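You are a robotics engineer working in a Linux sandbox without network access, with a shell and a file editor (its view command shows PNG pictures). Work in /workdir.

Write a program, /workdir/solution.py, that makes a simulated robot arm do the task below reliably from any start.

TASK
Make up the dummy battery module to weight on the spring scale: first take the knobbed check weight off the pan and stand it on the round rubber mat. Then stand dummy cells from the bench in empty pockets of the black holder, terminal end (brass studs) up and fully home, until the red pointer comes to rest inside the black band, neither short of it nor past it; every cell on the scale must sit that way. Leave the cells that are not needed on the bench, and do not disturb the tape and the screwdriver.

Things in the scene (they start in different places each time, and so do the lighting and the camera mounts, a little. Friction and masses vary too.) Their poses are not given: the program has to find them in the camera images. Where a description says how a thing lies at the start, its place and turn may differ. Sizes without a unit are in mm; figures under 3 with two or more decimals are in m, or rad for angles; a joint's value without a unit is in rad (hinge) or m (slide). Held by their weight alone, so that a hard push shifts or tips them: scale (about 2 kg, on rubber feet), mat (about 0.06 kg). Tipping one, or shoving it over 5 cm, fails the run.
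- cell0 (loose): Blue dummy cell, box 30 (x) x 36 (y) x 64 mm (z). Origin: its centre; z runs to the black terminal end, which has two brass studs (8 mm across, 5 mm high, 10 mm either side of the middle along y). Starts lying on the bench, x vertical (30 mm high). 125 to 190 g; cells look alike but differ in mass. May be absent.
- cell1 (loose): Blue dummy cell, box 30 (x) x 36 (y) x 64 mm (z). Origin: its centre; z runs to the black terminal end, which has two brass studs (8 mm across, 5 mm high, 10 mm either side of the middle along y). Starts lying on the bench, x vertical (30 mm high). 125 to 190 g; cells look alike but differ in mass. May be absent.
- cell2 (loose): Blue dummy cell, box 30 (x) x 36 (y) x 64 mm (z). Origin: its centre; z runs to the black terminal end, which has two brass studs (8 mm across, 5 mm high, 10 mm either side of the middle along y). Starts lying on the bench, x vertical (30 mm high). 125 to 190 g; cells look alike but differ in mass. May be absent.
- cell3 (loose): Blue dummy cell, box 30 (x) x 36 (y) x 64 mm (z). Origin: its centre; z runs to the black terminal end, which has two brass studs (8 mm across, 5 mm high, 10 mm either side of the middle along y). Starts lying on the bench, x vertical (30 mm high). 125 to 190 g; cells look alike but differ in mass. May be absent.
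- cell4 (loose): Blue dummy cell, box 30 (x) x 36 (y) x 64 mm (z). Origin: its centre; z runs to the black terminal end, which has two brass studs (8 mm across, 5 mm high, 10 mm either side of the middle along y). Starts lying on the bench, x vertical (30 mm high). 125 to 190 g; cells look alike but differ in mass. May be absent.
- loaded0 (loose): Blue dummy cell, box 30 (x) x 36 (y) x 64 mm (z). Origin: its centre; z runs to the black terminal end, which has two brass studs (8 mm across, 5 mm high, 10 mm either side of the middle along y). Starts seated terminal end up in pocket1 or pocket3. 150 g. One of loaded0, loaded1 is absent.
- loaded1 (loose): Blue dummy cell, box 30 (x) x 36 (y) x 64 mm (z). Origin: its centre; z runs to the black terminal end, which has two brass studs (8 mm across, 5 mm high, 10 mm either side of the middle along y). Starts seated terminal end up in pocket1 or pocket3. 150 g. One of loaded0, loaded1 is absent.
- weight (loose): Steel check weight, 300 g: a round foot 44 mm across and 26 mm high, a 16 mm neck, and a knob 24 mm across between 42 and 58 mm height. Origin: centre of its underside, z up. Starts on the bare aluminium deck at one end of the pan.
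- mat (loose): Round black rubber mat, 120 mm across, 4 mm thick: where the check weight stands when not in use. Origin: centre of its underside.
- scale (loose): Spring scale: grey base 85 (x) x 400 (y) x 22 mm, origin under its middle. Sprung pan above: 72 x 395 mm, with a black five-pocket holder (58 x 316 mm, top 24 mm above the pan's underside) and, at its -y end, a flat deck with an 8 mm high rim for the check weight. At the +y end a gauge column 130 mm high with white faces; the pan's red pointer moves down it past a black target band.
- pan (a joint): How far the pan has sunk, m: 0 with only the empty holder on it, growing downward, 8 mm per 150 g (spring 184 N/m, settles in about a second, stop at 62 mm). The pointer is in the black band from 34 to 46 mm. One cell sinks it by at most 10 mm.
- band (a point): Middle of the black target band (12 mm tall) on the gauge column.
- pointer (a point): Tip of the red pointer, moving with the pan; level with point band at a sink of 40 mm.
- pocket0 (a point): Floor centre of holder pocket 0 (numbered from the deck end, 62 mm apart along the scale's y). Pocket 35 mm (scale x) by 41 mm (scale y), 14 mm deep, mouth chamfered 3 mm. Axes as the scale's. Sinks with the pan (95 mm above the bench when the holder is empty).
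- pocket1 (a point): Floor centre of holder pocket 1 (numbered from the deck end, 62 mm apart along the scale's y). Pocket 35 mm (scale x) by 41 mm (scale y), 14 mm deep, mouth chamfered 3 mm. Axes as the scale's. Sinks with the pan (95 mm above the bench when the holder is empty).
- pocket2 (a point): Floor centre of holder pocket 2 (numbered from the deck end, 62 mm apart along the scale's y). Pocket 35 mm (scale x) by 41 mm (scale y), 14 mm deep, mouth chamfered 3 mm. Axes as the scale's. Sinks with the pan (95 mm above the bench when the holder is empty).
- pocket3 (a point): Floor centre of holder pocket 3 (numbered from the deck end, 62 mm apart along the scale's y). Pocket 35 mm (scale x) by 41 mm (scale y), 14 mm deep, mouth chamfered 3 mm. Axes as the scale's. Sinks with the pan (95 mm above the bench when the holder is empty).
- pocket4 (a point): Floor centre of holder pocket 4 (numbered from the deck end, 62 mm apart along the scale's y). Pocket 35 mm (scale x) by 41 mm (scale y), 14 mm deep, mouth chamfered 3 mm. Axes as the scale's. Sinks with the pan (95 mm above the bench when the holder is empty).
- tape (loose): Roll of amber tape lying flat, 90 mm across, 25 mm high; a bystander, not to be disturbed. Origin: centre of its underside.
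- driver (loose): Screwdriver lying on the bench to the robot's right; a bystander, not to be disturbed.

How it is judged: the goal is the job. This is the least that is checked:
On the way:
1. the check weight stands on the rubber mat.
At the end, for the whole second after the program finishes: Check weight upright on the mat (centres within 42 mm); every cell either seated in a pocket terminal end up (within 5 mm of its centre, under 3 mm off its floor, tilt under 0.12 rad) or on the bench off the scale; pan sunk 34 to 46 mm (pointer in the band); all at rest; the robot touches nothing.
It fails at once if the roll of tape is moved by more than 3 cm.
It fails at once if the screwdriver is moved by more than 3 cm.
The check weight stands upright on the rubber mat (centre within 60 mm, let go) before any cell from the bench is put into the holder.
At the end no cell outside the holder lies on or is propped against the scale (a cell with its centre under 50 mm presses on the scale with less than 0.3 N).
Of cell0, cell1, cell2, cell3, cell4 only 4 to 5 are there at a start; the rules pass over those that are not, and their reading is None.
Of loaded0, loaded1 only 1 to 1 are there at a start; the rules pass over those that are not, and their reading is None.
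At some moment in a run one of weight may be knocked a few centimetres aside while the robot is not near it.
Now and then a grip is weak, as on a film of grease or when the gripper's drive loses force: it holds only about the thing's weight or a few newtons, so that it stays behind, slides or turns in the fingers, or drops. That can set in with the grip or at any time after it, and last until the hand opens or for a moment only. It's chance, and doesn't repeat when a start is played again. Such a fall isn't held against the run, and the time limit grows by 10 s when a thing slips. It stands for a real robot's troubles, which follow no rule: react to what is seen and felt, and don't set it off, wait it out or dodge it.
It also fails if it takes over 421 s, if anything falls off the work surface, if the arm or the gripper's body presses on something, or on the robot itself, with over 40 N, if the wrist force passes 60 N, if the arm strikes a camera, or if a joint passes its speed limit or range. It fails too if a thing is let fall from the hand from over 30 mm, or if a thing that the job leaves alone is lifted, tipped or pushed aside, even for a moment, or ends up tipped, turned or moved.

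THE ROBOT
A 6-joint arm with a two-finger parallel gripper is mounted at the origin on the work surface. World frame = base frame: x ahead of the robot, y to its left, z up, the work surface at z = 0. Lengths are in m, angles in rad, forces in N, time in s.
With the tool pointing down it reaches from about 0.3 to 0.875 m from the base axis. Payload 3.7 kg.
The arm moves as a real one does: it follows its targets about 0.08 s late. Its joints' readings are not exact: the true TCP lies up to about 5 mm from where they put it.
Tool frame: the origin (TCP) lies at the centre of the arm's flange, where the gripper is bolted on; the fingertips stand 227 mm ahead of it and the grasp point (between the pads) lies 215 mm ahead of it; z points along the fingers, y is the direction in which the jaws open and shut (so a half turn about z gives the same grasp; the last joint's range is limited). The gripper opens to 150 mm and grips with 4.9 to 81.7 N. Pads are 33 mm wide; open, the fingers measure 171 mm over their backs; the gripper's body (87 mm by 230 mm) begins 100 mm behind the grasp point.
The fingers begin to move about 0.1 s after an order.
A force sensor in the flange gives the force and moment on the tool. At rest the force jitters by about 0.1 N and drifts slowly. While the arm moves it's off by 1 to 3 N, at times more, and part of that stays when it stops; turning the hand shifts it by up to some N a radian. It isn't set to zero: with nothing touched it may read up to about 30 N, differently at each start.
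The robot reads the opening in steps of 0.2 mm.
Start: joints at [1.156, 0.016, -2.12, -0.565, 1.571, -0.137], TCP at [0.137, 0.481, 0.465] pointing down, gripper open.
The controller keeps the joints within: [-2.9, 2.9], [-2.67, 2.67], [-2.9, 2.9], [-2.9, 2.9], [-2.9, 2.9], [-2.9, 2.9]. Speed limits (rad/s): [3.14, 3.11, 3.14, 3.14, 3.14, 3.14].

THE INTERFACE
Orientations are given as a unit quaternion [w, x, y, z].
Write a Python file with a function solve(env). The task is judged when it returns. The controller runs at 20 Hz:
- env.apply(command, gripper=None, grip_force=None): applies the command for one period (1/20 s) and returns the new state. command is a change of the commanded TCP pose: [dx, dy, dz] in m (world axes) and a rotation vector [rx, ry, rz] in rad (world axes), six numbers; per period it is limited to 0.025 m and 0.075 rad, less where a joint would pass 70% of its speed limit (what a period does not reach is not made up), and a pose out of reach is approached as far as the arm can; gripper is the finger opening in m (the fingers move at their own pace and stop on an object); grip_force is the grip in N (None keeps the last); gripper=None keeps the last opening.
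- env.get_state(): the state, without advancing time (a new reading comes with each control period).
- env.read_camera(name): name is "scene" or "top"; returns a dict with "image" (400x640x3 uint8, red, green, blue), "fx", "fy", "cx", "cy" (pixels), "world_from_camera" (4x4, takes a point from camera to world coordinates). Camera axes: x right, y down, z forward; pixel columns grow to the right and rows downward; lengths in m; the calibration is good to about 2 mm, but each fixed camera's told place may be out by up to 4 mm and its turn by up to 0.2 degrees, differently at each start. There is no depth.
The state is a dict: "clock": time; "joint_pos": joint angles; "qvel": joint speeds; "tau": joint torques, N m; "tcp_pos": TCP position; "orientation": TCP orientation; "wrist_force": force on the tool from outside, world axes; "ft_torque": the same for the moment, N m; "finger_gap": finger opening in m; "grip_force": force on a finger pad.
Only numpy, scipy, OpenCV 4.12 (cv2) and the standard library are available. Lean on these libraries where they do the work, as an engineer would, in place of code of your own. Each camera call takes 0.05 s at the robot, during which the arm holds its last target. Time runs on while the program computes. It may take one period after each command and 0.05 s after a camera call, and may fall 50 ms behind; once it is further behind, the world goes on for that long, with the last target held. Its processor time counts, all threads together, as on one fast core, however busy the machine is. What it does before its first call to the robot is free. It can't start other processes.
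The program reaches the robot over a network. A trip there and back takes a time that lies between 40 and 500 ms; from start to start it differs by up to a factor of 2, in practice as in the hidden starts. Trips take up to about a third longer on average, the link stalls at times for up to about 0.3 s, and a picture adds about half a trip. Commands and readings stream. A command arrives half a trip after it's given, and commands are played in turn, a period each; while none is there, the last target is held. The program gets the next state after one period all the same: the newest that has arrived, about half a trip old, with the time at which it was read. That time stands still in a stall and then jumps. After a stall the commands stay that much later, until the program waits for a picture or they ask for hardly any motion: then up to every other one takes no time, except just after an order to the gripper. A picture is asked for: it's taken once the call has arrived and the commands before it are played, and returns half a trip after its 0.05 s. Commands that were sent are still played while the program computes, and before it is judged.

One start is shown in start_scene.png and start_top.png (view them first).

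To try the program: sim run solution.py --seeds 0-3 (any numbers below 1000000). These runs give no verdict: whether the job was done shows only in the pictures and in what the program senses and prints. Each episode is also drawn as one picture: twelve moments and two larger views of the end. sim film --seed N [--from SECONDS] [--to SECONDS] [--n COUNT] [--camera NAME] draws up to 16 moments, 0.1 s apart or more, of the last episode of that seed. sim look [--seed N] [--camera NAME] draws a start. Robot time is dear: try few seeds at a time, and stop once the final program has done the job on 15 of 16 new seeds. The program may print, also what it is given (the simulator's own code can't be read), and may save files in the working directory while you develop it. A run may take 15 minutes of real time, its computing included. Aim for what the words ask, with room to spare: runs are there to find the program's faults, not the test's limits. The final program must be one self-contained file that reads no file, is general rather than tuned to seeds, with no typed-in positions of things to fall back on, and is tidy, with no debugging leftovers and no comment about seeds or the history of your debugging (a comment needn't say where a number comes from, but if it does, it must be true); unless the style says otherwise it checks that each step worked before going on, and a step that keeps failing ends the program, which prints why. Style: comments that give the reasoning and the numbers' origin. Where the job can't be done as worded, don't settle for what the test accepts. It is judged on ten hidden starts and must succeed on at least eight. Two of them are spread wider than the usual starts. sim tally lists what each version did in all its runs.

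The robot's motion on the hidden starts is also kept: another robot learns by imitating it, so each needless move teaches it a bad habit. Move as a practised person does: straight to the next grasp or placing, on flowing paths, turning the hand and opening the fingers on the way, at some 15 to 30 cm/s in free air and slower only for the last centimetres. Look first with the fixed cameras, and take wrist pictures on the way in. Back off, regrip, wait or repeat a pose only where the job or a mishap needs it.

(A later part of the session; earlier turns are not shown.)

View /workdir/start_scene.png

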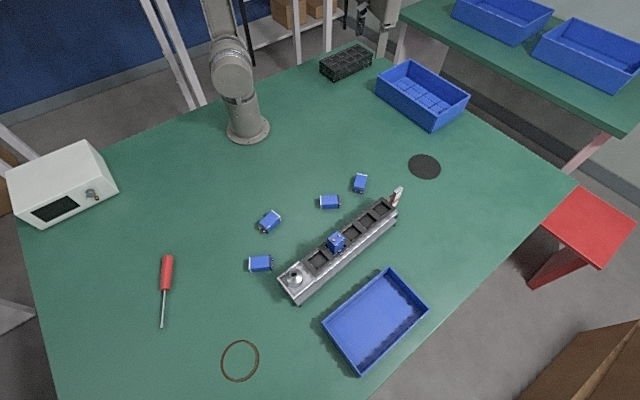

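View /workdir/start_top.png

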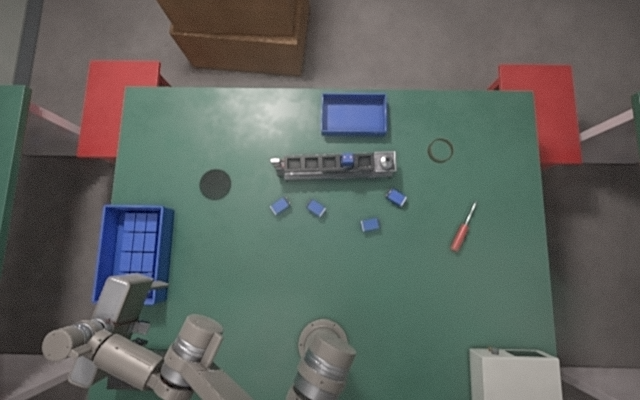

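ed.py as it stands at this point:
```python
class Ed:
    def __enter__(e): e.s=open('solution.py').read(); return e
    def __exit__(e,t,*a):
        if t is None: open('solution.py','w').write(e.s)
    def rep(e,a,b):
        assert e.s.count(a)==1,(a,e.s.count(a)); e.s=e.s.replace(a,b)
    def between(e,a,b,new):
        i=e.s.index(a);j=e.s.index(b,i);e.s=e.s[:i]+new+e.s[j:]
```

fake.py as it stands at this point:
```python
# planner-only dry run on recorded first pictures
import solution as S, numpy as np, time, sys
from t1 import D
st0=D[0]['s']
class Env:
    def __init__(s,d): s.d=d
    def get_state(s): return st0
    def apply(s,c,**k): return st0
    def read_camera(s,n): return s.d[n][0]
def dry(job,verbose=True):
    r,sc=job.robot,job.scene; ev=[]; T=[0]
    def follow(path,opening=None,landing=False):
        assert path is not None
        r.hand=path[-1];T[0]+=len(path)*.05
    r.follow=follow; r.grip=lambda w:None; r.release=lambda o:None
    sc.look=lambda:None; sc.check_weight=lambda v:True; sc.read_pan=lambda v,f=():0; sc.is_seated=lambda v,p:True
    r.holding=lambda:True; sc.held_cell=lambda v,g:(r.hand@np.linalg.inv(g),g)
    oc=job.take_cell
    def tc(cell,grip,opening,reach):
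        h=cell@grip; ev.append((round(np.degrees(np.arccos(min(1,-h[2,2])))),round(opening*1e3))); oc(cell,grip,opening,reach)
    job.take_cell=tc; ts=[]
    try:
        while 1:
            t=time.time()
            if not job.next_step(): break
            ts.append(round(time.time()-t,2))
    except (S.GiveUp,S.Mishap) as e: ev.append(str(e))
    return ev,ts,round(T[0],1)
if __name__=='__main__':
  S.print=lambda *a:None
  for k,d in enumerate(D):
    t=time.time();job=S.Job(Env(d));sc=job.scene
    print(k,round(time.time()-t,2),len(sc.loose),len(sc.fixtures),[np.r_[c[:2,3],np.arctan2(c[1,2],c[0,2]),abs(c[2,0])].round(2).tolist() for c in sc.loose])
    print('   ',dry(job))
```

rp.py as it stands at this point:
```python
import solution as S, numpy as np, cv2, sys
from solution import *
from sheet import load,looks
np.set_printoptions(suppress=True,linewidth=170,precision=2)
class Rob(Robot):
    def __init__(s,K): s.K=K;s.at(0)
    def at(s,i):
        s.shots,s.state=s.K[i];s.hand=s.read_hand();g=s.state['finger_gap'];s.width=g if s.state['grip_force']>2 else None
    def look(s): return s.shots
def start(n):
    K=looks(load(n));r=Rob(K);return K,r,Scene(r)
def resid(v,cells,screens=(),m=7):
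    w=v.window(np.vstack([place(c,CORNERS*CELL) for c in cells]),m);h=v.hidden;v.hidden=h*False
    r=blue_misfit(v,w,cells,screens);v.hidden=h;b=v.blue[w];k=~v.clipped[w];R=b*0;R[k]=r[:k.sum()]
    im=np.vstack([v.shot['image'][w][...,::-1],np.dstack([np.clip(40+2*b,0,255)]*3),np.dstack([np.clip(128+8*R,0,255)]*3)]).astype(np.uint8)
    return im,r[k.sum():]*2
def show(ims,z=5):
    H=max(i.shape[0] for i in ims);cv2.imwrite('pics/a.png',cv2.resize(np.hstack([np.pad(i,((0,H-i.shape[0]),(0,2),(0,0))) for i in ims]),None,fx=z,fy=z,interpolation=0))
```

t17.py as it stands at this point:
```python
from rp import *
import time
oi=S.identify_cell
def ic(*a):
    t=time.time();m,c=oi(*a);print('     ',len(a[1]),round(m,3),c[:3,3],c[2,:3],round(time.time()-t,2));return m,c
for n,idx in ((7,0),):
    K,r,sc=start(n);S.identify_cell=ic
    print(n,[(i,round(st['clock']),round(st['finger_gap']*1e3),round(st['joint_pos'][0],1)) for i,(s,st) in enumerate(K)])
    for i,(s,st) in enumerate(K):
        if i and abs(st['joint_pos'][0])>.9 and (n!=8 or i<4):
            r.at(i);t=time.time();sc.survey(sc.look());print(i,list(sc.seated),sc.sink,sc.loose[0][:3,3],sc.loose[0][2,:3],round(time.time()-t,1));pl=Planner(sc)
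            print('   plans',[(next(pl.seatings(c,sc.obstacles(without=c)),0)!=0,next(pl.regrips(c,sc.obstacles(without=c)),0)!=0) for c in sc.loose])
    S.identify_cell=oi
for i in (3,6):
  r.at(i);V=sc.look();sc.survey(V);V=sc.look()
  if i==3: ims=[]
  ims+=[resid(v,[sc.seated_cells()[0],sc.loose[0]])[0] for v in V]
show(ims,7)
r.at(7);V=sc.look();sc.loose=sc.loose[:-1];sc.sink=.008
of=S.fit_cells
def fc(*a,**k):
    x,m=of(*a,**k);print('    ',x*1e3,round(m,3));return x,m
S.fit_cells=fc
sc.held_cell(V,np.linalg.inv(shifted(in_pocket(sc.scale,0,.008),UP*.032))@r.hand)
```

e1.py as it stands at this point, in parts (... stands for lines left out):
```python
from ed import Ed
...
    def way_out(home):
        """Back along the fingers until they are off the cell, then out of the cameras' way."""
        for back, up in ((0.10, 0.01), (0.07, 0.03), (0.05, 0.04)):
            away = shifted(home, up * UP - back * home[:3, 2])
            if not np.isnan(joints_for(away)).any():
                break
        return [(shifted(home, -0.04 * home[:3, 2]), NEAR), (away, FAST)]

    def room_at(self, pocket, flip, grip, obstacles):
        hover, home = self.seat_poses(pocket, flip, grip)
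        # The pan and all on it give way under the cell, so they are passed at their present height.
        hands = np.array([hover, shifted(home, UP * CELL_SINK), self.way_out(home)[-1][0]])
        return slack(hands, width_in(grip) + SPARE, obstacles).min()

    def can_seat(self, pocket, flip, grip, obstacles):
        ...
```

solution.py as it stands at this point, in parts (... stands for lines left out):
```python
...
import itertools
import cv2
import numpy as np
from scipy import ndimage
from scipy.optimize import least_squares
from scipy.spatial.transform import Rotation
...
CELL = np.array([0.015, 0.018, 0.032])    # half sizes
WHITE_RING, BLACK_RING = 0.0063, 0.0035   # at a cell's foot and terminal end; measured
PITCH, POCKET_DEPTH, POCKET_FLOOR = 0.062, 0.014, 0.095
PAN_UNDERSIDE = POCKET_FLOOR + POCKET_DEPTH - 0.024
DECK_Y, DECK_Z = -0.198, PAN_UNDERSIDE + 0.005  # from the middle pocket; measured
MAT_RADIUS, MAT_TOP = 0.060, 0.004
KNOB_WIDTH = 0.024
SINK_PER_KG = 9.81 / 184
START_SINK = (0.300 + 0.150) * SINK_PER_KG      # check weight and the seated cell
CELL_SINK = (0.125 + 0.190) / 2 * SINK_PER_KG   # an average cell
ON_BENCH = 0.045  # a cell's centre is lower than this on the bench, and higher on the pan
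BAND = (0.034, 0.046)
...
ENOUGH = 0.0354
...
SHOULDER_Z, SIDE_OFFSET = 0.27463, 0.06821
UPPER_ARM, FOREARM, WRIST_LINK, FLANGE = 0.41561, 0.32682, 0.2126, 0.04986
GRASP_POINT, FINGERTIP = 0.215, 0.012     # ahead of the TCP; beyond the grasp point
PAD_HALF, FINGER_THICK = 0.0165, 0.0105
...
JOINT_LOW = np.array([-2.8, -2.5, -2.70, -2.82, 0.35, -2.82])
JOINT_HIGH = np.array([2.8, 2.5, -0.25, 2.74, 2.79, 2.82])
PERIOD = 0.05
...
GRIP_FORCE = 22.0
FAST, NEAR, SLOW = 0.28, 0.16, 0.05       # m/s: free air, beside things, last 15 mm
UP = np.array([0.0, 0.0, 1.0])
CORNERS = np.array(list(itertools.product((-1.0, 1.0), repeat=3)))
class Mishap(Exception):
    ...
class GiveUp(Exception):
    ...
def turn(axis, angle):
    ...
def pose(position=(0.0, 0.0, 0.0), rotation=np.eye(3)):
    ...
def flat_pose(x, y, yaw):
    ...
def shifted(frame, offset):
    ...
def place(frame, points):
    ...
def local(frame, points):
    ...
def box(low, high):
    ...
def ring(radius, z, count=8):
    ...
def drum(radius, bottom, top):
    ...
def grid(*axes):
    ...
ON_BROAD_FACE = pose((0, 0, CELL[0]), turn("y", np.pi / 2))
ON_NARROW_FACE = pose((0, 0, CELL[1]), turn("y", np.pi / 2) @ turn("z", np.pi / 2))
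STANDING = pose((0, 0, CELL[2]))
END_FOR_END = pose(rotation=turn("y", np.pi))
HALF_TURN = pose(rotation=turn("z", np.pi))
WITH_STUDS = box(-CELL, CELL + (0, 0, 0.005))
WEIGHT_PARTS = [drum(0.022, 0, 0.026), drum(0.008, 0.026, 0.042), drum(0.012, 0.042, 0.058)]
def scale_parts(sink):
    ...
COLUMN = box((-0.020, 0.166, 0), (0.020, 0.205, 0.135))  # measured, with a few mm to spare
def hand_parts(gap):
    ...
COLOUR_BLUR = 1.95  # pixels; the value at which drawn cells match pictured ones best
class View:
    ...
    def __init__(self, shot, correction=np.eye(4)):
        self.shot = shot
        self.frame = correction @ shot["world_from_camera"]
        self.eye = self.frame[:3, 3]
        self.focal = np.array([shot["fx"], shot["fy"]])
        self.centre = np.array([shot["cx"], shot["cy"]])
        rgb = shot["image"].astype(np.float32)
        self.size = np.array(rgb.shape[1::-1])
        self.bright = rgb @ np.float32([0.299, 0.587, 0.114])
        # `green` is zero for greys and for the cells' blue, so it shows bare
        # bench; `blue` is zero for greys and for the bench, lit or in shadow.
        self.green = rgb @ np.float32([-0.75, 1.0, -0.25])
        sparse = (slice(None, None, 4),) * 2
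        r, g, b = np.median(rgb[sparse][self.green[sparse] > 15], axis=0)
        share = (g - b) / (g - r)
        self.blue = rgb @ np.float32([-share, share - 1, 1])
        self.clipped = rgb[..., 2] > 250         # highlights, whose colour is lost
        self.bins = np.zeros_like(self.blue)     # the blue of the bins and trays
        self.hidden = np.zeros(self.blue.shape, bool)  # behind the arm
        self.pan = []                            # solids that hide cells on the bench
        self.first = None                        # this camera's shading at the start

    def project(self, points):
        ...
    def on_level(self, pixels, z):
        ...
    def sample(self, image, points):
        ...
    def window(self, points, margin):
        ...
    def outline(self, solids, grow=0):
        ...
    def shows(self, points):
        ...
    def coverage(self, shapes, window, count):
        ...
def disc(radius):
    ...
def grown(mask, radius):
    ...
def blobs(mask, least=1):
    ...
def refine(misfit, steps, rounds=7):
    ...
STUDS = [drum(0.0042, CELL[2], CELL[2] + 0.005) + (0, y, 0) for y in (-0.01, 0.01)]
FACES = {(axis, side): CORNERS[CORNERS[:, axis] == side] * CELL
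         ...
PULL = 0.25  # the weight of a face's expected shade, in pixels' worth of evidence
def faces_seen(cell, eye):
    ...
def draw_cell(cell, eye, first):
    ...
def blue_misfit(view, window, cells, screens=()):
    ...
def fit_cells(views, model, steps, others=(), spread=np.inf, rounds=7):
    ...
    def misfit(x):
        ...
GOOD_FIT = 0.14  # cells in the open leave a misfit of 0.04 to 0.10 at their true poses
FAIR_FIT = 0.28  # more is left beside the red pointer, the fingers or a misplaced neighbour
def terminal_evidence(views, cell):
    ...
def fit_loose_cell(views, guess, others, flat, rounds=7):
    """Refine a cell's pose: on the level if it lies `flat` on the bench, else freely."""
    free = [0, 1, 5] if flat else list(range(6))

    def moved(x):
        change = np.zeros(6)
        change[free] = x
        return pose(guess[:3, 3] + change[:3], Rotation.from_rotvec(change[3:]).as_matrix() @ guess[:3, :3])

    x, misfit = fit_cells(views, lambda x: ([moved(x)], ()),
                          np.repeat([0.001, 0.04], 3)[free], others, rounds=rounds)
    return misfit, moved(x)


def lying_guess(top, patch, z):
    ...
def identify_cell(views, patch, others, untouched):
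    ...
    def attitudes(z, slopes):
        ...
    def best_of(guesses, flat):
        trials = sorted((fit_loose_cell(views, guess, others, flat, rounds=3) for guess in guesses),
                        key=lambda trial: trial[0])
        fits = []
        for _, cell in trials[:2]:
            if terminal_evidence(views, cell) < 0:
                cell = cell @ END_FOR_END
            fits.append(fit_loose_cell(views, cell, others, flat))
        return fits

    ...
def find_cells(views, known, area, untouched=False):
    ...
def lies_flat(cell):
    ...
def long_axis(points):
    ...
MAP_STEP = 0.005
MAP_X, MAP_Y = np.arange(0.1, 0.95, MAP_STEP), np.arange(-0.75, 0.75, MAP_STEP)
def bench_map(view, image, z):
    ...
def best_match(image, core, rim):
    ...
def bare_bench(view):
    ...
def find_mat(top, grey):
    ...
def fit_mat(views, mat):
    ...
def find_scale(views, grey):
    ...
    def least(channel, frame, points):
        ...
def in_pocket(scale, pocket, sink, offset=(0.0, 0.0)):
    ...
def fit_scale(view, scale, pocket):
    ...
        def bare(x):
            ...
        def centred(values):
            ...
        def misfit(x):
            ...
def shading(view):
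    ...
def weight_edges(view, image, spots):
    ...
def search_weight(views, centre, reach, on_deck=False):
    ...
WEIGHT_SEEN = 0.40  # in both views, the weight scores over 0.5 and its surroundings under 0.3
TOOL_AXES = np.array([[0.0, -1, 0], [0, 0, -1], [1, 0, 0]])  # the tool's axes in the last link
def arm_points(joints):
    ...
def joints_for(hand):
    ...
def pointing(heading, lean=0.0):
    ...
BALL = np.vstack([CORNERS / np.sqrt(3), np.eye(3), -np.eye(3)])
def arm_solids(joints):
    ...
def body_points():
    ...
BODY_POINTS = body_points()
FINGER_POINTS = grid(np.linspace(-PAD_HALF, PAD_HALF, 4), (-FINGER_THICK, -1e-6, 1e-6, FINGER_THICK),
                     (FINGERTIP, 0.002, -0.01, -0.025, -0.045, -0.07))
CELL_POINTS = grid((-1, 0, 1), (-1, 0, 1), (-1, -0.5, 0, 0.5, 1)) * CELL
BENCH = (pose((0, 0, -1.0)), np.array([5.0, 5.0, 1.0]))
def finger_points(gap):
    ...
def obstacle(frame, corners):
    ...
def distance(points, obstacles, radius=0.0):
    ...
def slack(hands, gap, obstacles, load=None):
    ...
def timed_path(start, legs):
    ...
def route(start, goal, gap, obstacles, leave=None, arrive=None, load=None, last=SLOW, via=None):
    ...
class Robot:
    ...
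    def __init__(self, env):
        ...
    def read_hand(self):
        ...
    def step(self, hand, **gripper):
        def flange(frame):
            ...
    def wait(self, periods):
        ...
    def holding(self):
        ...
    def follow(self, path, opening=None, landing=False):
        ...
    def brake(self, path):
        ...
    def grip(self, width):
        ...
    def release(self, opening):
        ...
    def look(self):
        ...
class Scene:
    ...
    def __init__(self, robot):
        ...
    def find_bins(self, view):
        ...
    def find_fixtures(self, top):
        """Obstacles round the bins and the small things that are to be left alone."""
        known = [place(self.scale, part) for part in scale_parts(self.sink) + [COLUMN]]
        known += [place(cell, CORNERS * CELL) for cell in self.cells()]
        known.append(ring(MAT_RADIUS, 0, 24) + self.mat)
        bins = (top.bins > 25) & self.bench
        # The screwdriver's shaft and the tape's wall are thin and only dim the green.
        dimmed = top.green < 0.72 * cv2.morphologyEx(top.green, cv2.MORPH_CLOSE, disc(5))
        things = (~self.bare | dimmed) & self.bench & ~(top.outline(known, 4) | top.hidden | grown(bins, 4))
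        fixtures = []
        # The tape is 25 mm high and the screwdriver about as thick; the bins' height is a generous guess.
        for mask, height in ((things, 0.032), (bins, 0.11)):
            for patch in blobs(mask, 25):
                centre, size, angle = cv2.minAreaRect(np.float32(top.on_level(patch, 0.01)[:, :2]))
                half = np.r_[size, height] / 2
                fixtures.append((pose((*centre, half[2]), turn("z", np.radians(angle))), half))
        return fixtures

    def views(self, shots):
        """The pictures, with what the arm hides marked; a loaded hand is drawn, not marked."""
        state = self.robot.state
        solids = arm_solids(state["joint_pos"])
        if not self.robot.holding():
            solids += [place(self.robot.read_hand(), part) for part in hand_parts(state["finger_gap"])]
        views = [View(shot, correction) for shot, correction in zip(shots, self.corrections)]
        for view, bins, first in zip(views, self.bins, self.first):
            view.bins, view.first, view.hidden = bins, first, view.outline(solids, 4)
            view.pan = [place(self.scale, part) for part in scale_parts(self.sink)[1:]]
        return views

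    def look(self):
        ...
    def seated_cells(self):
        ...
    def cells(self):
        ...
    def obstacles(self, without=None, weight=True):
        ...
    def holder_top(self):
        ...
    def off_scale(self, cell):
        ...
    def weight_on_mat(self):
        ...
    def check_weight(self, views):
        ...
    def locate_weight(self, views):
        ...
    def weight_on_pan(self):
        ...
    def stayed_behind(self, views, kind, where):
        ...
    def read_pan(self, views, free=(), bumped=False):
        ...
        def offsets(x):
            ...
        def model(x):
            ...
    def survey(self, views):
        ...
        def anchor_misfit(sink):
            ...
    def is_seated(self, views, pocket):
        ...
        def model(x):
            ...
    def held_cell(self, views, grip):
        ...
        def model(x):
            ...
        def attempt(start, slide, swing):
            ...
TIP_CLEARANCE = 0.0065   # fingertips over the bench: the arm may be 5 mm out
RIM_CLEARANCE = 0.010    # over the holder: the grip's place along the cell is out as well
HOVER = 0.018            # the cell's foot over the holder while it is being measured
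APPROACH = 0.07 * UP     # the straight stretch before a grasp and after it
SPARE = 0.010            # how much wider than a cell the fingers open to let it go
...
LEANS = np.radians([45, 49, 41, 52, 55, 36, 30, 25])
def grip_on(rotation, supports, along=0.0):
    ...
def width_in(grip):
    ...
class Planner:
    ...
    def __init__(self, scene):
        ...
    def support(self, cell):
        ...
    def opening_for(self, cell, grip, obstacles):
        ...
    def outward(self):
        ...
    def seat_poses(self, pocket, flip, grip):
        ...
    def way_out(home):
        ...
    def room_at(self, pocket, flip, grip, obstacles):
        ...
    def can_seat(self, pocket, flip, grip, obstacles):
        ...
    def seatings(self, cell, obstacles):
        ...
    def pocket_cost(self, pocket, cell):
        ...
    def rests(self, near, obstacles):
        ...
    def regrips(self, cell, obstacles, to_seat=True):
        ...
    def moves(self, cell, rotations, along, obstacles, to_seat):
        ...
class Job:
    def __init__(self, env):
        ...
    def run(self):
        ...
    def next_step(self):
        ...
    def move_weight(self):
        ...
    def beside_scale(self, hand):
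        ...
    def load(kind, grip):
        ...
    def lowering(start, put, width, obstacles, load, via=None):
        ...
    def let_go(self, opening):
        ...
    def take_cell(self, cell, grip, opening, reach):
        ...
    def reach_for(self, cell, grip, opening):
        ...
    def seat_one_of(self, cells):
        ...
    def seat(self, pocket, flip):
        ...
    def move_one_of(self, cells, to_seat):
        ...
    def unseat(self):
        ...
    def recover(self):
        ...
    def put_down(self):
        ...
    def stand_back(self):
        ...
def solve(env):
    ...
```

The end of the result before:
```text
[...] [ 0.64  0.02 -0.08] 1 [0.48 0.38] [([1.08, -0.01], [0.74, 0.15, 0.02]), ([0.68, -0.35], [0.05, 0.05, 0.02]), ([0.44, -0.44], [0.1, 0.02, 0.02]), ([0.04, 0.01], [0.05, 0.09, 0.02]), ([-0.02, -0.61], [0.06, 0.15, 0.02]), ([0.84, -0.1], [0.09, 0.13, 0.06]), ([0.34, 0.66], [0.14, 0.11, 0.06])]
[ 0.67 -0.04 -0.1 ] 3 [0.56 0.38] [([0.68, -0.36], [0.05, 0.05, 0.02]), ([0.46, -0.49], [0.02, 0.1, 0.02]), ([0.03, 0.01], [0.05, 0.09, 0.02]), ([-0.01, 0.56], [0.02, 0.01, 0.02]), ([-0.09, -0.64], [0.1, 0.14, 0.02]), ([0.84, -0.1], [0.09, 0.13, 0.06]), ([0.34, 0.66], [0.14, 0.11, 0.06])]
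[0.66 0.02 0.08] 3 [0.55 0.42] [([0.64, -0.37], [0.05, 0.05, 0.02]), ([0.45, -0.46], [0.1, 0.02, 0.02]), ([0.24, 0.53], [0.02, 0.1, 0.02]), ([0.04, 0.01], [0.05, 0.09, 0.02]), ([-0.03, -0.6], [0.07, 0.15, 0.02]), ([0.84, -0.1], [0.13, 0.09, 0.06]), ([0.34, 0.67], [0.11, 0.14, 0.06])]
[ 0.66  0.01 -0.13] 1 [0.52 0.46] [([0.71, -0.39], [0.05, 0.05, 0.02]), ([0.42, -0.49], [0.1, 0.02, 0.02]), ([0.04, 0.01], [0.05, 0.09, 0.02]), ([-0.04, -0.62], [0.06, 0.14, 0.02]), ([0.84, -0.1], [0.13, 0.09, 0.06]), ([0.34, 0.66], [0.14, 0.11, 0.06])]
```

```bash
cd /workdir && cat > e1.py <<'E'
from ed import Ed
with Ed() as e:
    e.between('''        """Back along the fingers until''','''    def room_at''','''        """Back along the fingers and out of the cameras' way; more upwards where the arm cannot fold so far."""
        for back, up in ((0.10, 0.01), (0.07, 0.03), (0.04, 0.05)):
            way = up * UP - back * home[:3, 2]
            hands = np.array([shifted(home, 0.4 * way), shifted(home, way)])
            if not np.isnan(joints_for(hands)).any():
                break
        return list(zip(hands, (NEAR, FAST)))

''')
E
python3 e1.py; python3 fake.py | grep -A0 "^    "
cat > wide.py <<'E'
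# planner dry-run on synthetic layouts
from fake import *
import copy,collections
from multiprocessing import Pool
S.print=lambda *a:None
def one(a):
    seed,W=a
    rng=np.random.default_rng(seed);job=S.Job(Env(D[seed%12]));sc=job.scene
    u=lambda c,h:c+rng.uniform(-h,h)*W
    sc.scale=S.flat_pose(u(.64,.03),u(.01,.05),u(0,.15))
    sc.anchor=int(rng.choice([1,3]));sc.seated={sc.anchor:np.zeros(2)}
    sc.weight=S.pose(S.place(sc.scale,(0,S.DECK_Y,S.DECK_Z-S.START_SINK)))
    sc.mat=np.array([u(.52,.04),u(.41,.06),.004])
    n=len(sc.loose);sc.loose=[]
    ys=rng.permutation([-.28,-.16,-.03,.11,.23])[:n]
    for y in ys:
        for _ in range(200):
            c=S.flat_pose(u(.46,.075),u(y,.055),rng.choice([-1,1])*u(1.22,.42))@S.ON_BROAD_FACE
            if S.distance(S.place(c,S.CELL_POINTS)[None],sc.obstacles())[0]>.025: sc.loose.append(c);break
    info=(np.r_[sc.scale[:2,3],np.arctan2(sc.scale[1,0],sc.scale[0,0])].round(2).tolist(),sc.anchor,[np.r_[c[:2,3],np.arctan2(c[1,2],c[0,2])].round(2).tolist() for c in sc.loose])
    try: ev,ts,T=dry(job)
    except AssertionError: ev,ts,T=['nopath'],[0],0
    return seed,ev,max(ts+[0]),T,info
if __name__=='__main__':
    W=float(sys.argv[1]);R=Pool(8).map(one,[(s,W) for s in range(int(sys.argv[2]))])
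    bad=[r for r in R if r[1] and isinstance(r[1][-1],str)]
    print(len(bad),'bad of',len(R),'grasps',np.mean([len(r[1]) for r in R]),'tmax',max(r[2] for r in R))
    for r in bad: print(r)
E
nproc; time python3 wide.py 1 96; time python3 wide.py 1.6 96
```

```text
    ([(45, 60), (45, 60), (45, 60), (38, 60)], [0.01, 0.03, 0.03, 0.03, 0.02], 42.0)
--
    ([(45, 60), (38, 60), (45, 60), (45, 60)], [0.01, 0.03, 0.02, 0.01, 0.01], 40.5)
--
    ([(45, 60), (45, 54), (45, 60), (0, 60), (45, 60)], [0.01, 0.04, 0.04, 0.04, 0.07, 0.03], 44.9)
--
    ([(45, 60), (45, 60), (38, 60), (0, 60), (41, 60)], [0.01, 0.04, 0.04, 0.02, 0.06, 0.02], 44.0)
--
    ([(45, 60), (45, 60), (45, 60), (15, 60), (45, 60)], [0.02, 0.04, 0.04, 0.05, 0.09, 0.04], 44.9)
--
    ([(45, 60), (45, 60), (38, 60), (38, 60)], [0.01, 0.04, 0.04, 0.03, 0.02], 40.1)
--
    ([(45, 60), (0, 60), (45, 60), (0, 54), (45, 60), (0, 60), (45, 60)], [0.01, 0.03, 0.12, 0.06, 0.09, 0.04, 0.1, 0.03], 51.1)
--
    ([(35, 60), (45, 60), (41, 54), (45, 60)], [0.01, 0.03, 0.04, 0.03, 0.03], 40.9)
--
    ([(45, 60), (45, 60), (0, 60), (41, 60), (0, 60), (45, 60)], [0.01, 0.04, 0.04, 0.09, 0.03, 0.09, 0.03], 47.8)
--
    ([(45, 60), (45, 60), (45, 60), (45, 60)], [0.01, 0.01, 0.01, 0.01, 0.01], 41.6)
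--
    ([(45, 60), (45, 60), (38, 60), (45, 60)], [0.01, 0.01, 0.03, 0.02, 0.02], 40.1)
--
    ([(45, 60), (35, 60), (45, 60), (45, 60)], [0.01, 0.03, 0.02, 0.01, 0.01], 41.9)
4
0 bad of 96 grasps 4.729166666666667 tmax 0.51
1 bad of 96 grasps 4.604166666666667 tmax 0.42
(4, ['the check weight stands where the hand cannot take it'], 0, 0, ([0.68, 0.01, 0.23], 3, [[0.55, -0.15, -1.19], [0.44, 0.28, 1.87], [0.43, -0.2, 0.79], [0.49, 0.01, 1.82], [0.39, 0.11, 1.81]]))

real	0m17.298s
user	1m6.538s
sys	0m1.148s

real	0m17.209s
user	1m6.011s
sys	0m1.080s
```

```bash
cd /workdir && cat > t22.py <<'E'
from wide import *
os_=S.slack
def sl(*a,**k):
    r=os_(*a,**k);print(len(r),r.min().round(4),r.argmin());return r
S.slack=sl
print(one((4,1.6)))
job=S.Job(Env(D[4]));print(job.scene.fixtures[-2])
E
python3 t22.py | tail -32
```

View /workdir/start_scene.png

```text
2 -0.0126 0
2 -0.013 0
2 -0.013 0
2 -0.013 0
2 -0.013 0
2 -0.0104 0
2 -0.013 0
2 -0.013 0
2 -0.013 0
2 -0.013 0
2 -0.0081 0
2 -0.013 0
2 -0.013 0
2 -0.013 0
2 -0.013 0
(4, ['the check weight stands where the hand cannot take it'], 0, 0, ([0.68, 0.01, 0.23], 3, [[0.55, -0.15, -1.19], [0.44, 0.28, 1.87], [0.43, -0.2, 0.79], [0.49, 0.01, 1.82], [0.39, 0.11, 1.81]]))
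(array([[ 0.01534373, -0.99988228,  0.        ,  0.8380875 ],
       [ 0.99988228,  0.01534373,  0.        , -0.10118997],
       [ 0.        ,  0.        ,  1.        ,  0.055     ],
       [ 0.        ,  0.        ,  0.        ,  1.        ]]), array([0.1274481 , 0.09156167, 0.055     ]))
```

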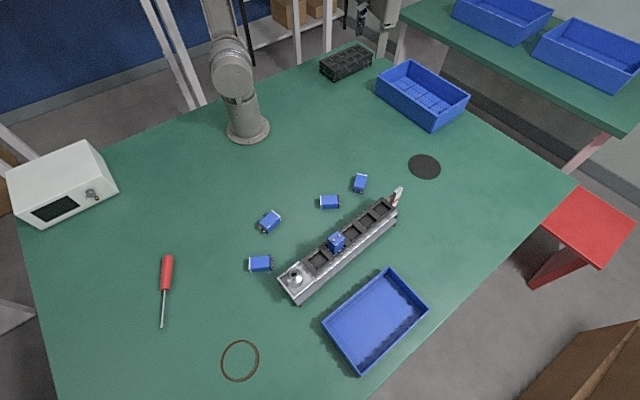

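```bash
cd /workdir && cat > t23.py <<'E'
from fake import *
import cv2
d=D[0];V=[S.View(d[n][0]) for n in('top','scene')]
for name,c in(('tray',(.84,-.1)),('bin',(.34,.67))):
  out=[]
  for h in np.arange(.02,.13,.01):
    # footprints from both views: silhouette of a box of height h
    def mis(x):
        b=S.place(S.flat_pose(x[0],x[1],x[2]),S.box((-x[3],-x[4],0),(x[3],x[4],h)))
        r=[]
        for v,w in zip(V,W):
            r.append((v.coverage([(b,1)],w,2)[...,1]-cv2.GaussianBlur(np.float32(v.blue[w]>30),(0,0),2)).ravel())
        return np.concatenate(r)
    x0=np.array([*c,0,.08,.12]) if name=='tray' else np.array([*c,0,.13,.09])
    W=[v.window(S.place(S.flat_pose(*x0[:3]),S.box((-x0[3],-x0[4],0),(x0[3],x0[4],.08))),8) for v in V]
    x,r=S.refine(lambda x:mis(x0+x),[.002,.002,.02,.002,.002],20);out.append((round(h,2),round(float(np.linalg.norm(r)),1)))
  print(name,out)
E
python3 t23.py
```

```text
tray [(np.float64(0.02), 17.3), (np.float64(0.03), 14.3), (np.float64(0.04), 11.2), (np.float64(0.05), 8.4), (np.float64(0.06), 6.4), (np.float64(0.07), 6.5), (np.float64(0.08), 8.7), (np.float64(0.09), 11.8), (np.float64(0.1), 15.2), (np.float64(0.11), 18.4), (np.float64(0.12), 21.4)]
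bin [(np.float64(0.02), 42.7), (np.float64(0.03), 41.3), (np.float64(0.04), 39.7), (np.float64(0.05), 38.1), (np.float64(0.06), 36.4), (np.float64(0.07), 34.6), (np.float64(0.08), 32.8), (np.float64(0.09), 31.2), (np.float64(0.1), 29.8), (np.float64(0.11), 28.8), (np.float64(0.12), 28.1)]
```

```bash
cd /workdir && python3 -c "
import cv2
im=cv2.imread('start_scene.png');cv2.imwrite('pics/a.png',cv2.resize(im[50:145,365:485],None,fx=8,fy=8,interpolation=cv2.INTER_CUBIC))"
```

View /workdir/pics/a.png

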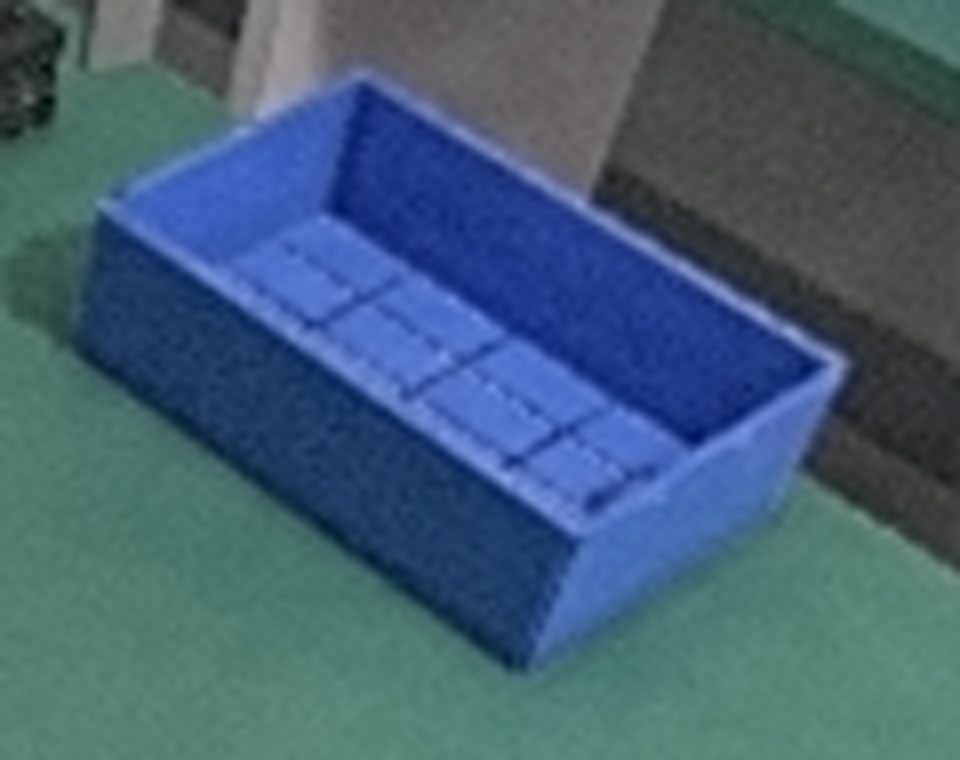

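```bash
cd /workdir && cat > t23.py <<'E'
from fake import *
v=S.View(D[0]['scene'][0]);p=v.on_level(np.array([430.1,133.5]),0)
print(p,[(h,v.project(p+[0,0,h]).round(1)) for h in (.06,.07,.08,.09,.1)])
E
python3 t23.py
```

```text
[4.79985318e-01 5.47849045e-01 1.11022302e-16] [(0.06, array([435.2, 122. ])), (0.07, array([436.1, 119.9])), (0.08, array([437. , 117.9])), (0.09, array([437.9, 115.8])), (0.1, array([438.8, 113.6]))]
```

```bash
cd /workdir && cat > e1.py <<'E'
from ed import Ed
with Ed() as e:
    e.rep("""        # The tape is 25 mm high and the screwdriver about as thick; the bins' height is a generous guess.
        for mask, height in ((things, 0.032), (bins, 0.11)):""","""        # The tape is 25 mm high and the screwdriver about as thick; the taller bin measures 85 mm.
        for mask, height in ((things, 0.032), (bins, 0.09)):""")
E
python3 e1.py; cat > t24.py <<'E'
from rp import *
K,r,sc=start(7)
of=S.fit_loose_cell
def f(v,g,o,flat,rounds=7):
    m,c=of(v,g,o,flat,rounds)
    if abs(local(sc.scale,c[:3,3])[0])<.08:
        pen=distance(place(c,CELL_POINTS)[None],[obstacle(sc.scale,p) for p in scale_parts(sc.sink)])[0]
        print('  ',flat,rounds,round(m,3),local(sc.scale,c[:3,3])*1e3,c[2,:3],'pen',round(pen*1e3),'low',round(place(c,CORNERS*CELL)[:,2].min()*1e3))
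    return m,c
S.fit_loose_cell=f
ims=[]
for i in (3,6):
    r.at(i);print(i);sc.survey(sc.look());V=sc.look()
    ims+=[resid(v,[sc.seated_cells()[0],sc.loose[0]])[0] for v in V]
show(ims,7)
E
python3 t24.py
```

View /workdir/pics/a.png

```text
3
   True 3 0.2 [-60.1   14.68  15.  ] [-1.  0.  0.] pen -7 low 0
   True 7 0.2 [-62.78  15.09  15.  ] [ 1.  0. -0.] pen -7 low 0
   True 3 0.263 [-64.19  13.72  15.  ] [-1.  0.  0.] pen 3 low 0
   True 3 0.227 [-60.1   15.12  18.  ] [-0.  1.  0.] pen -4 low 0
   True 3 0.274 [-64.12  12.83  18.  ] [-0.  1.  0.] pen 5 low 0
   True 3 0.261 [-62.13  12.79  32.  ] [0. 0. 1.] pen 2 low 0
   True 3 0.259 [-62.   13.6  32. ] [0. 0. 1.] pen 0 low 0
   True 7 0.23 [-62.48  15.24  18.  ] [ 0.  1. -0.] pen -4 low 0
   True 7 0.259 [-62.02  13.53  32.  ] [0. 0. 1.] pen 0 low 0
   False 3 0.171 [-59.19  14.3   14.56] [-0.63 -0.07  0.77] pen -6 low -21
   False 3 0.204 [-60.8   15.88  17.1 ] [-1.   -0.06 -0.07] pen -6 low -1
   False 3 0.194 [-60.86  14.89  25.44] [-0.79 -0.01 -0.62] pen 1 low -6
   False 3 0.236 [-61.89  11.5   27.83] [-0.64 -0.23  0.73] pen 0 low -9
   False 3 0.217 [-63.61   8.29  24.76] [-0.89 -0.13  0.44] pen 1 low -5
   False 3 0.266 [-64.87  14.19  19.38] [-0.77 -0.16 -0.62] pen -2 low -15
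   False 3 0.186 [-57.89  14.44  16.31] [-0.06  0.63  0.77] pen -8 low -21
   False 3 0.217 [-58.46  15.13  21.35] [-0.03  0.95 -0.31] pen -8 low -6
   False 3 0.247 [-61.4   14.17  34.03] [-0.33  0.71 -0.62] pen 4 low -4
   False 3 0.268 [-61.97  16.79  20.29] [-0.1   0.5   0.86] pen 3 low -18
   False 3 0.233 [-66.73   6.81  27.63] [-0.32  0.88  0.34] pen 6 low -4
   False 3 0.278 [-64.44  10.71  38.72] [-0.21  0.57 -0.79] pen -2 low 0
   False 3 0.195 [-57.86  13.86  28.62] [0.7  0.07 0.71] pen 4 low -6
   False 3 0.232 [-69.77  14.15  50.05] [0.21 0.01 0.98] pen 18 low 15
   False 3 0.209 [-67.78  16.03  20.  ] [-0.72 -0.22  0.66] pen -9 low -16
   False 3 0.237 [-65.05  21.29  26.7 ] [ 0.6  -0.28  0.75] pen 3 low -11
   False 3 0.266 [-65.82  16.41  39.91] [-0.09 -0.11  0.99] pen 4 low 5
   False 3 0.233 [-61.75   7.3   29.85] [-0.71 -0.08  0.7 ] pen 1 low -5
   False 7 0.175 [-58.8   15.04  12.95] [ 0.62 -0.06 -0.78] pen -7 low -23
   False 7 0.201 [-57.65  14.52  18.4 ] [ 0.1   0.63 -0.77] pen -7 low -19
   True 7 0.169 [-63.04  15.19  15.  ] [ 1.  0. -0.] pen -7 low 0
   True 7 0.169 [-63.02  15.05  15.  ] [ 1.  0. -0.] pen -7 low 0
   True 7 0.169 [-63.02  15.05  15.  ] [ 1.  0. -0.] pen -7 low 0
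6
   True 3 0.171 [-60.6   15.24  15.  ] [-1.  0.  0.] pen -7 low 0
   True 7 0.171 [-63.24  15.02  15.  ] [ 1.  0. -0.] pen -7 low 0
   True 3 0.241 [-65.34  14.21  15.  ] [-1.  0.  0.] pen 5 low 0
   True 3 0.2 [-60.41  14.98  18.  ] [-0.  1.  0.] pen -4 low 0
   True 3 0.253 [-65.02  13.07  18.  ] [-0.  1.  0.] pen 4 low 0
   True 3 0.24 [-62.26  12.05  32.  ] [0. 0. 1.] pen 2 low 0
   True 3 0.239 [-62.13  13.6   32.  ] [0. 0. 1.] pen 1 low 0
   True 7 0.203 [-62.9   15.16  18.  ] [ 0.  1. -0.] pen -4 low 0
   True 7 0.239 [-62.37  13.31  32.  ] [0. 0. 1.] pen 1 low 0
   False 3 0.138 [-59.14  14.21  15.68] [-0.62 -0.09  0.78] pen -6 low -20
   False 3 0.136 [-57.99  15.31  28.76] [-0.82 -0.03 -0.58] pen 3 low -3
   False 3 0.155 [-60.85  14.14  25.95] [-0.8   0.02 -0.6 ] pen 1 low -6
   False 3 0.226 [-62.21  13.14  26.06] [-0.78  0.02  0.63] pen 0 low -6
   False 3 0.198 [-61.99   9.06  27.07] [-0.87  0.05  0.49] pen 0 low -3
   False 3 0.231 [-64.29  17.18  30.81] [-0.59 -0.21 -0.78] pen 1 low -7
   False 3 0.158 [-58.08  14.68  14.48] [-0.07  0.63  0.77] pen -8 low -23
   False 3 0.184 [-58.83  17.03  22.96] [-0.13  0.94 -0.31] pen -8 low -6
   False 3 0.194 [-63.7   15.5   24.39] [-0.32  0.59 -0.74] pen -1 low -15
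   False 3 0.224 [-63.73  17.31  19.68] [-0.22  0.39  0.89] pen 2 low -19
   False 3 0.212 [-65.3    6.11  27.56] [-0.13  0.88  0.46] pen 6 low -5
   False 3 0.27 [-66.45  12.63  38.25] [-0.36  0.63 -0.69] pen 3 low -1
   False 3 0.172 [-57.23  14.91  25.68] [0.79 0.02 0.62] pen 1 low -6
   False 3 0.211 [-68.8   12.97  41.74] [0.09 0.11 0.99] pen 11 low 7
   False 3 0.182 [-67.94  16.39  17.8 ] [-0.74 -0.23  0.63] pen -9 low -18
   False 3 0.214 [-65.77  21.07  29.15] [ 0.57 -0.31  0.76] pen 6 low -9
   False 3 0.21 [-69.27  16.72  46.79] [-0.08 -0.14  0.99] pen 10 low 12
   False 3 0.206 [-62.59   7.49  28.62] [-0.71 -0.09  0.7 ] pen -1 low -6
   False 7 0.134 [-58.2   14.78  28.91] [-0.82 -0.05 -0.57] pen 3 low -3
   False 7 0.153 [-58.96  14.11  13.88] [ 0.65 -0.1  -0.76] pen -7 low -22
   True 7 0.148 [-63.35  15.06  15.  ] [ 1.  0. -0.] pen -7 low 0
   True 7 0.148 [-63.35  15.06  15.  ] [ 1.  0. -0.] pen -7 low 0
   True 7 0.148 [-63.35  15.06  15.  ] [ 1.  0. -0.] pen -7 low 0
```

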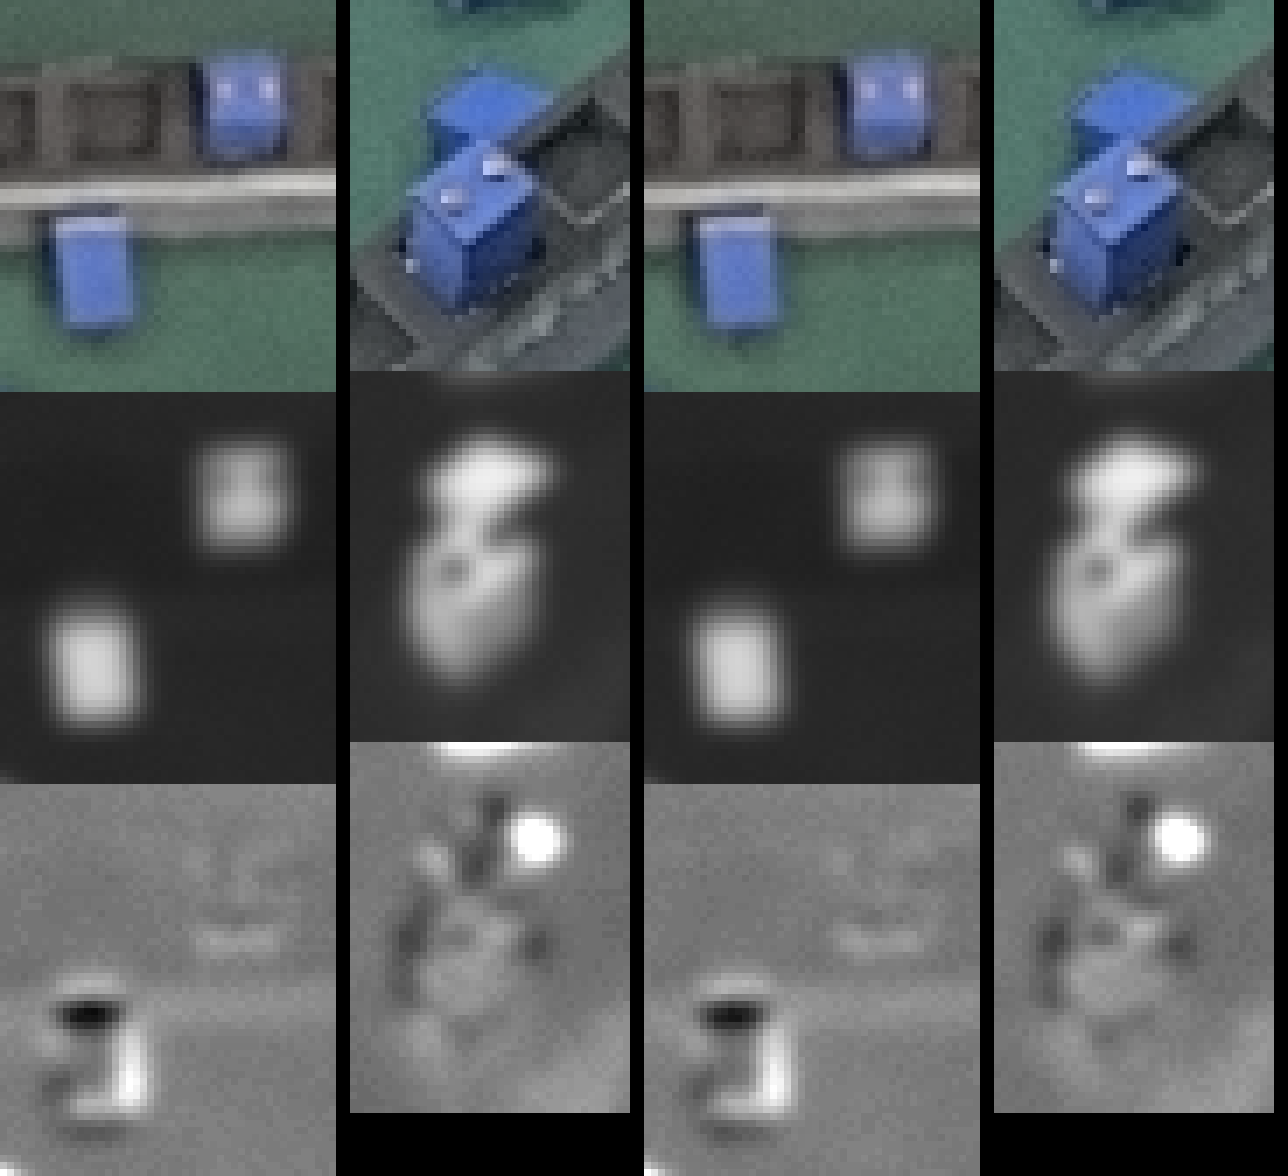

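```bash
cd /workdir && cat > e1.py <<'E'
from ed import Ed
with Ed() as e:
    e.rep("""        self.first = None   ""","""        self.base = []                           # the scale's base, as an obstacle
        self.first = None   """)
    e.rep("""        return pose(guess[:3, 3] + change[:3], Rotation.from_rotvec(change[3:]).as_matrix() @ guess[:3, :3])
""","""        cell = pose(guess[:3, 3] + change[:3], Rotation.from_rotvec(change[3:]).as_matrix() @ guess[:3, :3])
        return shifted(cell, UP * max(-place(cell, CORNERS * CELL)[:, 2].min(), 0))  # never into the bench
""")
    e.rep("""    return misfit, moved(x)
""","""    # A cell propped on the scale's base looks much like one lying flat half inside
    # it, so each mm inside, beyond 3 mm of error, counts as 0.02 of misfit.
    inside = -distance(place(moved(x), CELL_POINTS)[None], views[0].base)[0]
    return misfit + 20 * max(inside - 0.003, 0), moved(x)
""")
    e.rep("""            view.pan = [place(self.scale, part) for part in scale_parts(self.sink)[1:]]
""","""            base, *pan = scale_parts(self.sink)
            view.base, view.pan = [obstacle(self.scale, base)], [place(self.scale, part) for part in pan]
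""")
E
python3 e1.py; python3 t24.py | grep -v " 3 0\."; python3 t17.py | head -30
```

```text
3
   True 7 0.28 [-62.78  15.09  15.  ] [ 1.  0. -0.] pen -7 low 0
   True 7 0.25 [-62.48  15.24  18.  ] [ 0.  1. -0.] pen -4 low 0
   True 7 0.259 [-62.02  13.53  32.  ] [0. 0. 1.] pen 0 low 0
   False 7 0.192 [-56.04  14.18  36.42] [-0.12  0.74 -0.67] pen -1 low 0
   False 7 0.201 [-68.72  15.4   57.72] [-0.11  0.05 -0.99] pen 9 low 23
   False 7 0.151 [-55.57  13.85  35.71] [-0.11  0.76 -0.64] pen 0 low 0
   False 7 0.151 [-55.57  13.83  35.78] [-0.1   0.76 -0.64] pen -1 low 0
   False 7 0.151 [-55.57  13.83  35.78] [-0.1   0.76 -0.64] pen -1 low 0
6
   True 7 0.251 [-63.24  15.02  15.  ] [ 1.  0. -0.] pen -7 low 0
   True 7 0.223 [-62.9   15.16  18.  ] [ 0.  1. -0.] pen -4 low 0
   True 7 0.239 [-62.37  13.31  32.  ] [0. 0. 1.] pen 1 low 0
   False 7 0.135 [-57.71  13.57  31.64] [-0.81  0.04 -0.58] pen 6 low 0
   False 7 0.141 [-57.83  13.8   30.42] [-0.83  0.   -0.56] pen 5 low 0
   False 7 0.102 [-57.71  13.57  31.64] [-0.81  0.04 -0.58] pen 6 low 0
   False 7 0.103 [-57.71  13.57  31.64] [-0.81  0.04 -0.58] pen 6 low 0
   False 7 0.103 [-57.71  13.57  31.64] [-0.81  0.04 -0.58] pen 6 low 0
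7 [(0, 1, 150, np.float64(1.2)), (1, 14, 48, np.float64(0.5)), (2, 22, 1, np.float64(-0.5)), (3, 26, 1, np.float64(-1.3)), (4, 37, 1, np.float64(-0.4)), (5, 39, 1, np.float64(-0.4)), (6, 43, 1, np.float64(-1.3)), (7, 54, 36, np.float64(-0.4))]
      147 0.249 [0.57 0.01 0.04] [-0.12  0.74 -0.67] 0.83
      148 0.049 [0.48 0.08 0.02] [ 1.  0. -0.] 0.04
      166 0.047 [ 0.47 -0.28  0.02] [ 1.  0. -0.] 0.04
      142 0.044 [ 0.42 -0.04  0.02] [ 1.  0. -0.] 0.03
      131 0.119 [ 0.42 -0.21  0.02] [-1.  0.  0.] 0.15
3 [1] 0.005715620498876859 [0.57 0.01 0.04] [-0.1   0.76 -0.64] 1.4
   plans [(False, False), (False, True), (False, True), (True, True), (True, True)]
      150 0.176 [0.57 0.01 0.03] [-0.81  0.04 -0.58] 0.82
      119 0.049 [ 0.51 -0.18  0.02] [-0.  1.  0.] 0.15
      148 0.048 [0.48 0.08 0.02] [ 1.  0. -0.] 0.04
      169 0.055 [ 0.47 -0.28  0.02] [ 1.  0. -0.] 0.17
      133 0.115 [ 0.42 -0.21  0.02] [-1.  0.  0.] 0.16
6 [1] 0.006391666260134428 [0.57 0.01 0.03] [-0.81  0.04 -0.58] 1.6
   plans [(False, True), (False, True), (False, True), (False, True), (True, True)]
     [  1.66   1.42  -9.38  16.8  -12.7  -19.28] 0.183
     [ -4.47   0.18  -5.99  19.83 -15.9  488.08] 0.17
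     [ -4.98   1.35   2.15  24.62 -25.52 -13.3 ] 0.166
     [  -5.11    1.21    1.51   24.24  -23.09 -549.91] 0.164
     [ -3.47   1.04  -4.09  32.97 -29.09 484.25] 0.18
     [ -3.65   1.35  -0.72  33.39 -29.84 -66.21] 0.184
     [  -3.78    1.17    1.53   32.91  -30.54 -590.61] 0.171
     [-0.12 -0.   -0.77  1.42 -2.87 51.72] 0.138
```

```bash
cd /workdir && sed -i 's/for _, cell in trials\[:2\]:/for _, cell in trials[:3]:/' solution.py; python3 t24.py | grep -v " 3 0\."; python3 t17.py | grep -A1 "^[36] "
```

```text
3
   True 7 0.28 [-62.78  15.09  15.  ] [ 1.  0. -0.] pen -7 low 0
   True 7 0.25 [-62.48  15.24  18.  ] [ 0.  1. -0.] pen -4 low 0
   True 7 0.259 [-62.02  13.53  32.  ] [0. 0. 1.] pen 0 low 0
   True 7 0.262 [-62.26  12.52  32.  ] [0. 0. 1.] pen 2 low 0
   False 7 0.192 [-56.04  14.18  36.42] [-0.12  0.74 -0.67] pen -1 low 0
   False 7 0.201 [-68.72  15.4   57.72] [-0.11  0.05 -0.99] pen 9 low 23
   False 7 0.219 [-62.99   5.84  28.81] [ 0.88 -0.04 -0.46] pen 0 low 0
   False 7 0.151 [-55.57  13.85  35.71] [-0.11  0.76 -0.64] pen 0 low 0
   False 7 0.151 [-55.57  13.83  35.78] [-0.1   0.76 -0.64] pen -1 low 0
   False 7 0.151 [-55.57  13.83  35.78] [-0.1   0.76 -0.64] pen -1 low 0
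6
   True 7 0.251 [-63.24  15.02  15.  ] [ 1.  0. -0.] pen -7 low 0
   True 7 0.223 [-62.9   15.16  18.  ] [ 0.  1. -0.] pen -4 low 0
   True 7 0.239 [-62.37  13.31  32.  ] [0. 0. 1.] pen 1 low 0
   True 7 0.24 [-62.18  12.42  32.  ] [0. 0. 1.] pen 2 low 0
   False 7 0.135 [-57.71  13.57  31.64] [-0.81  0.04 -0.58] pen 6 low 0
   False 7 0.141 [-57.83  13.8   30.42] [-0.83  0.   -0.56] pen 5 low 0
   False 7 0.208 [-63.03   5.24  31.53] [ 0.83 -0.09 -0.54] pen 4 low 0
   False 7 0.102 [-57.71  13.57  31.64] [-0.81  0.04 -0.58] pen 6 low 0
   False 7 0.103 [-57.71  13.57  31.64] [-0.81  0.04 -0.58] pen 6 low 0
   False 7 0.103 [-57.71  13.57  31.64] [-0.81  0.04 -0.58] pen 6 low 0
3 [1] 0.005715620498876859 [0.57 0.01 0.04] [-0.1   0.76 -0.64] 1.5
   plans [(False, False), (False, True), (False, True), (True, True), (True, True)]
--
6 [1] 0.006391666260134428 [0.57 0.01 0.03] [-0.81  0.04 -0.58] 1.7
   plans [(False, True), (False, True), (False, True), (False, True), (True, True)]
```

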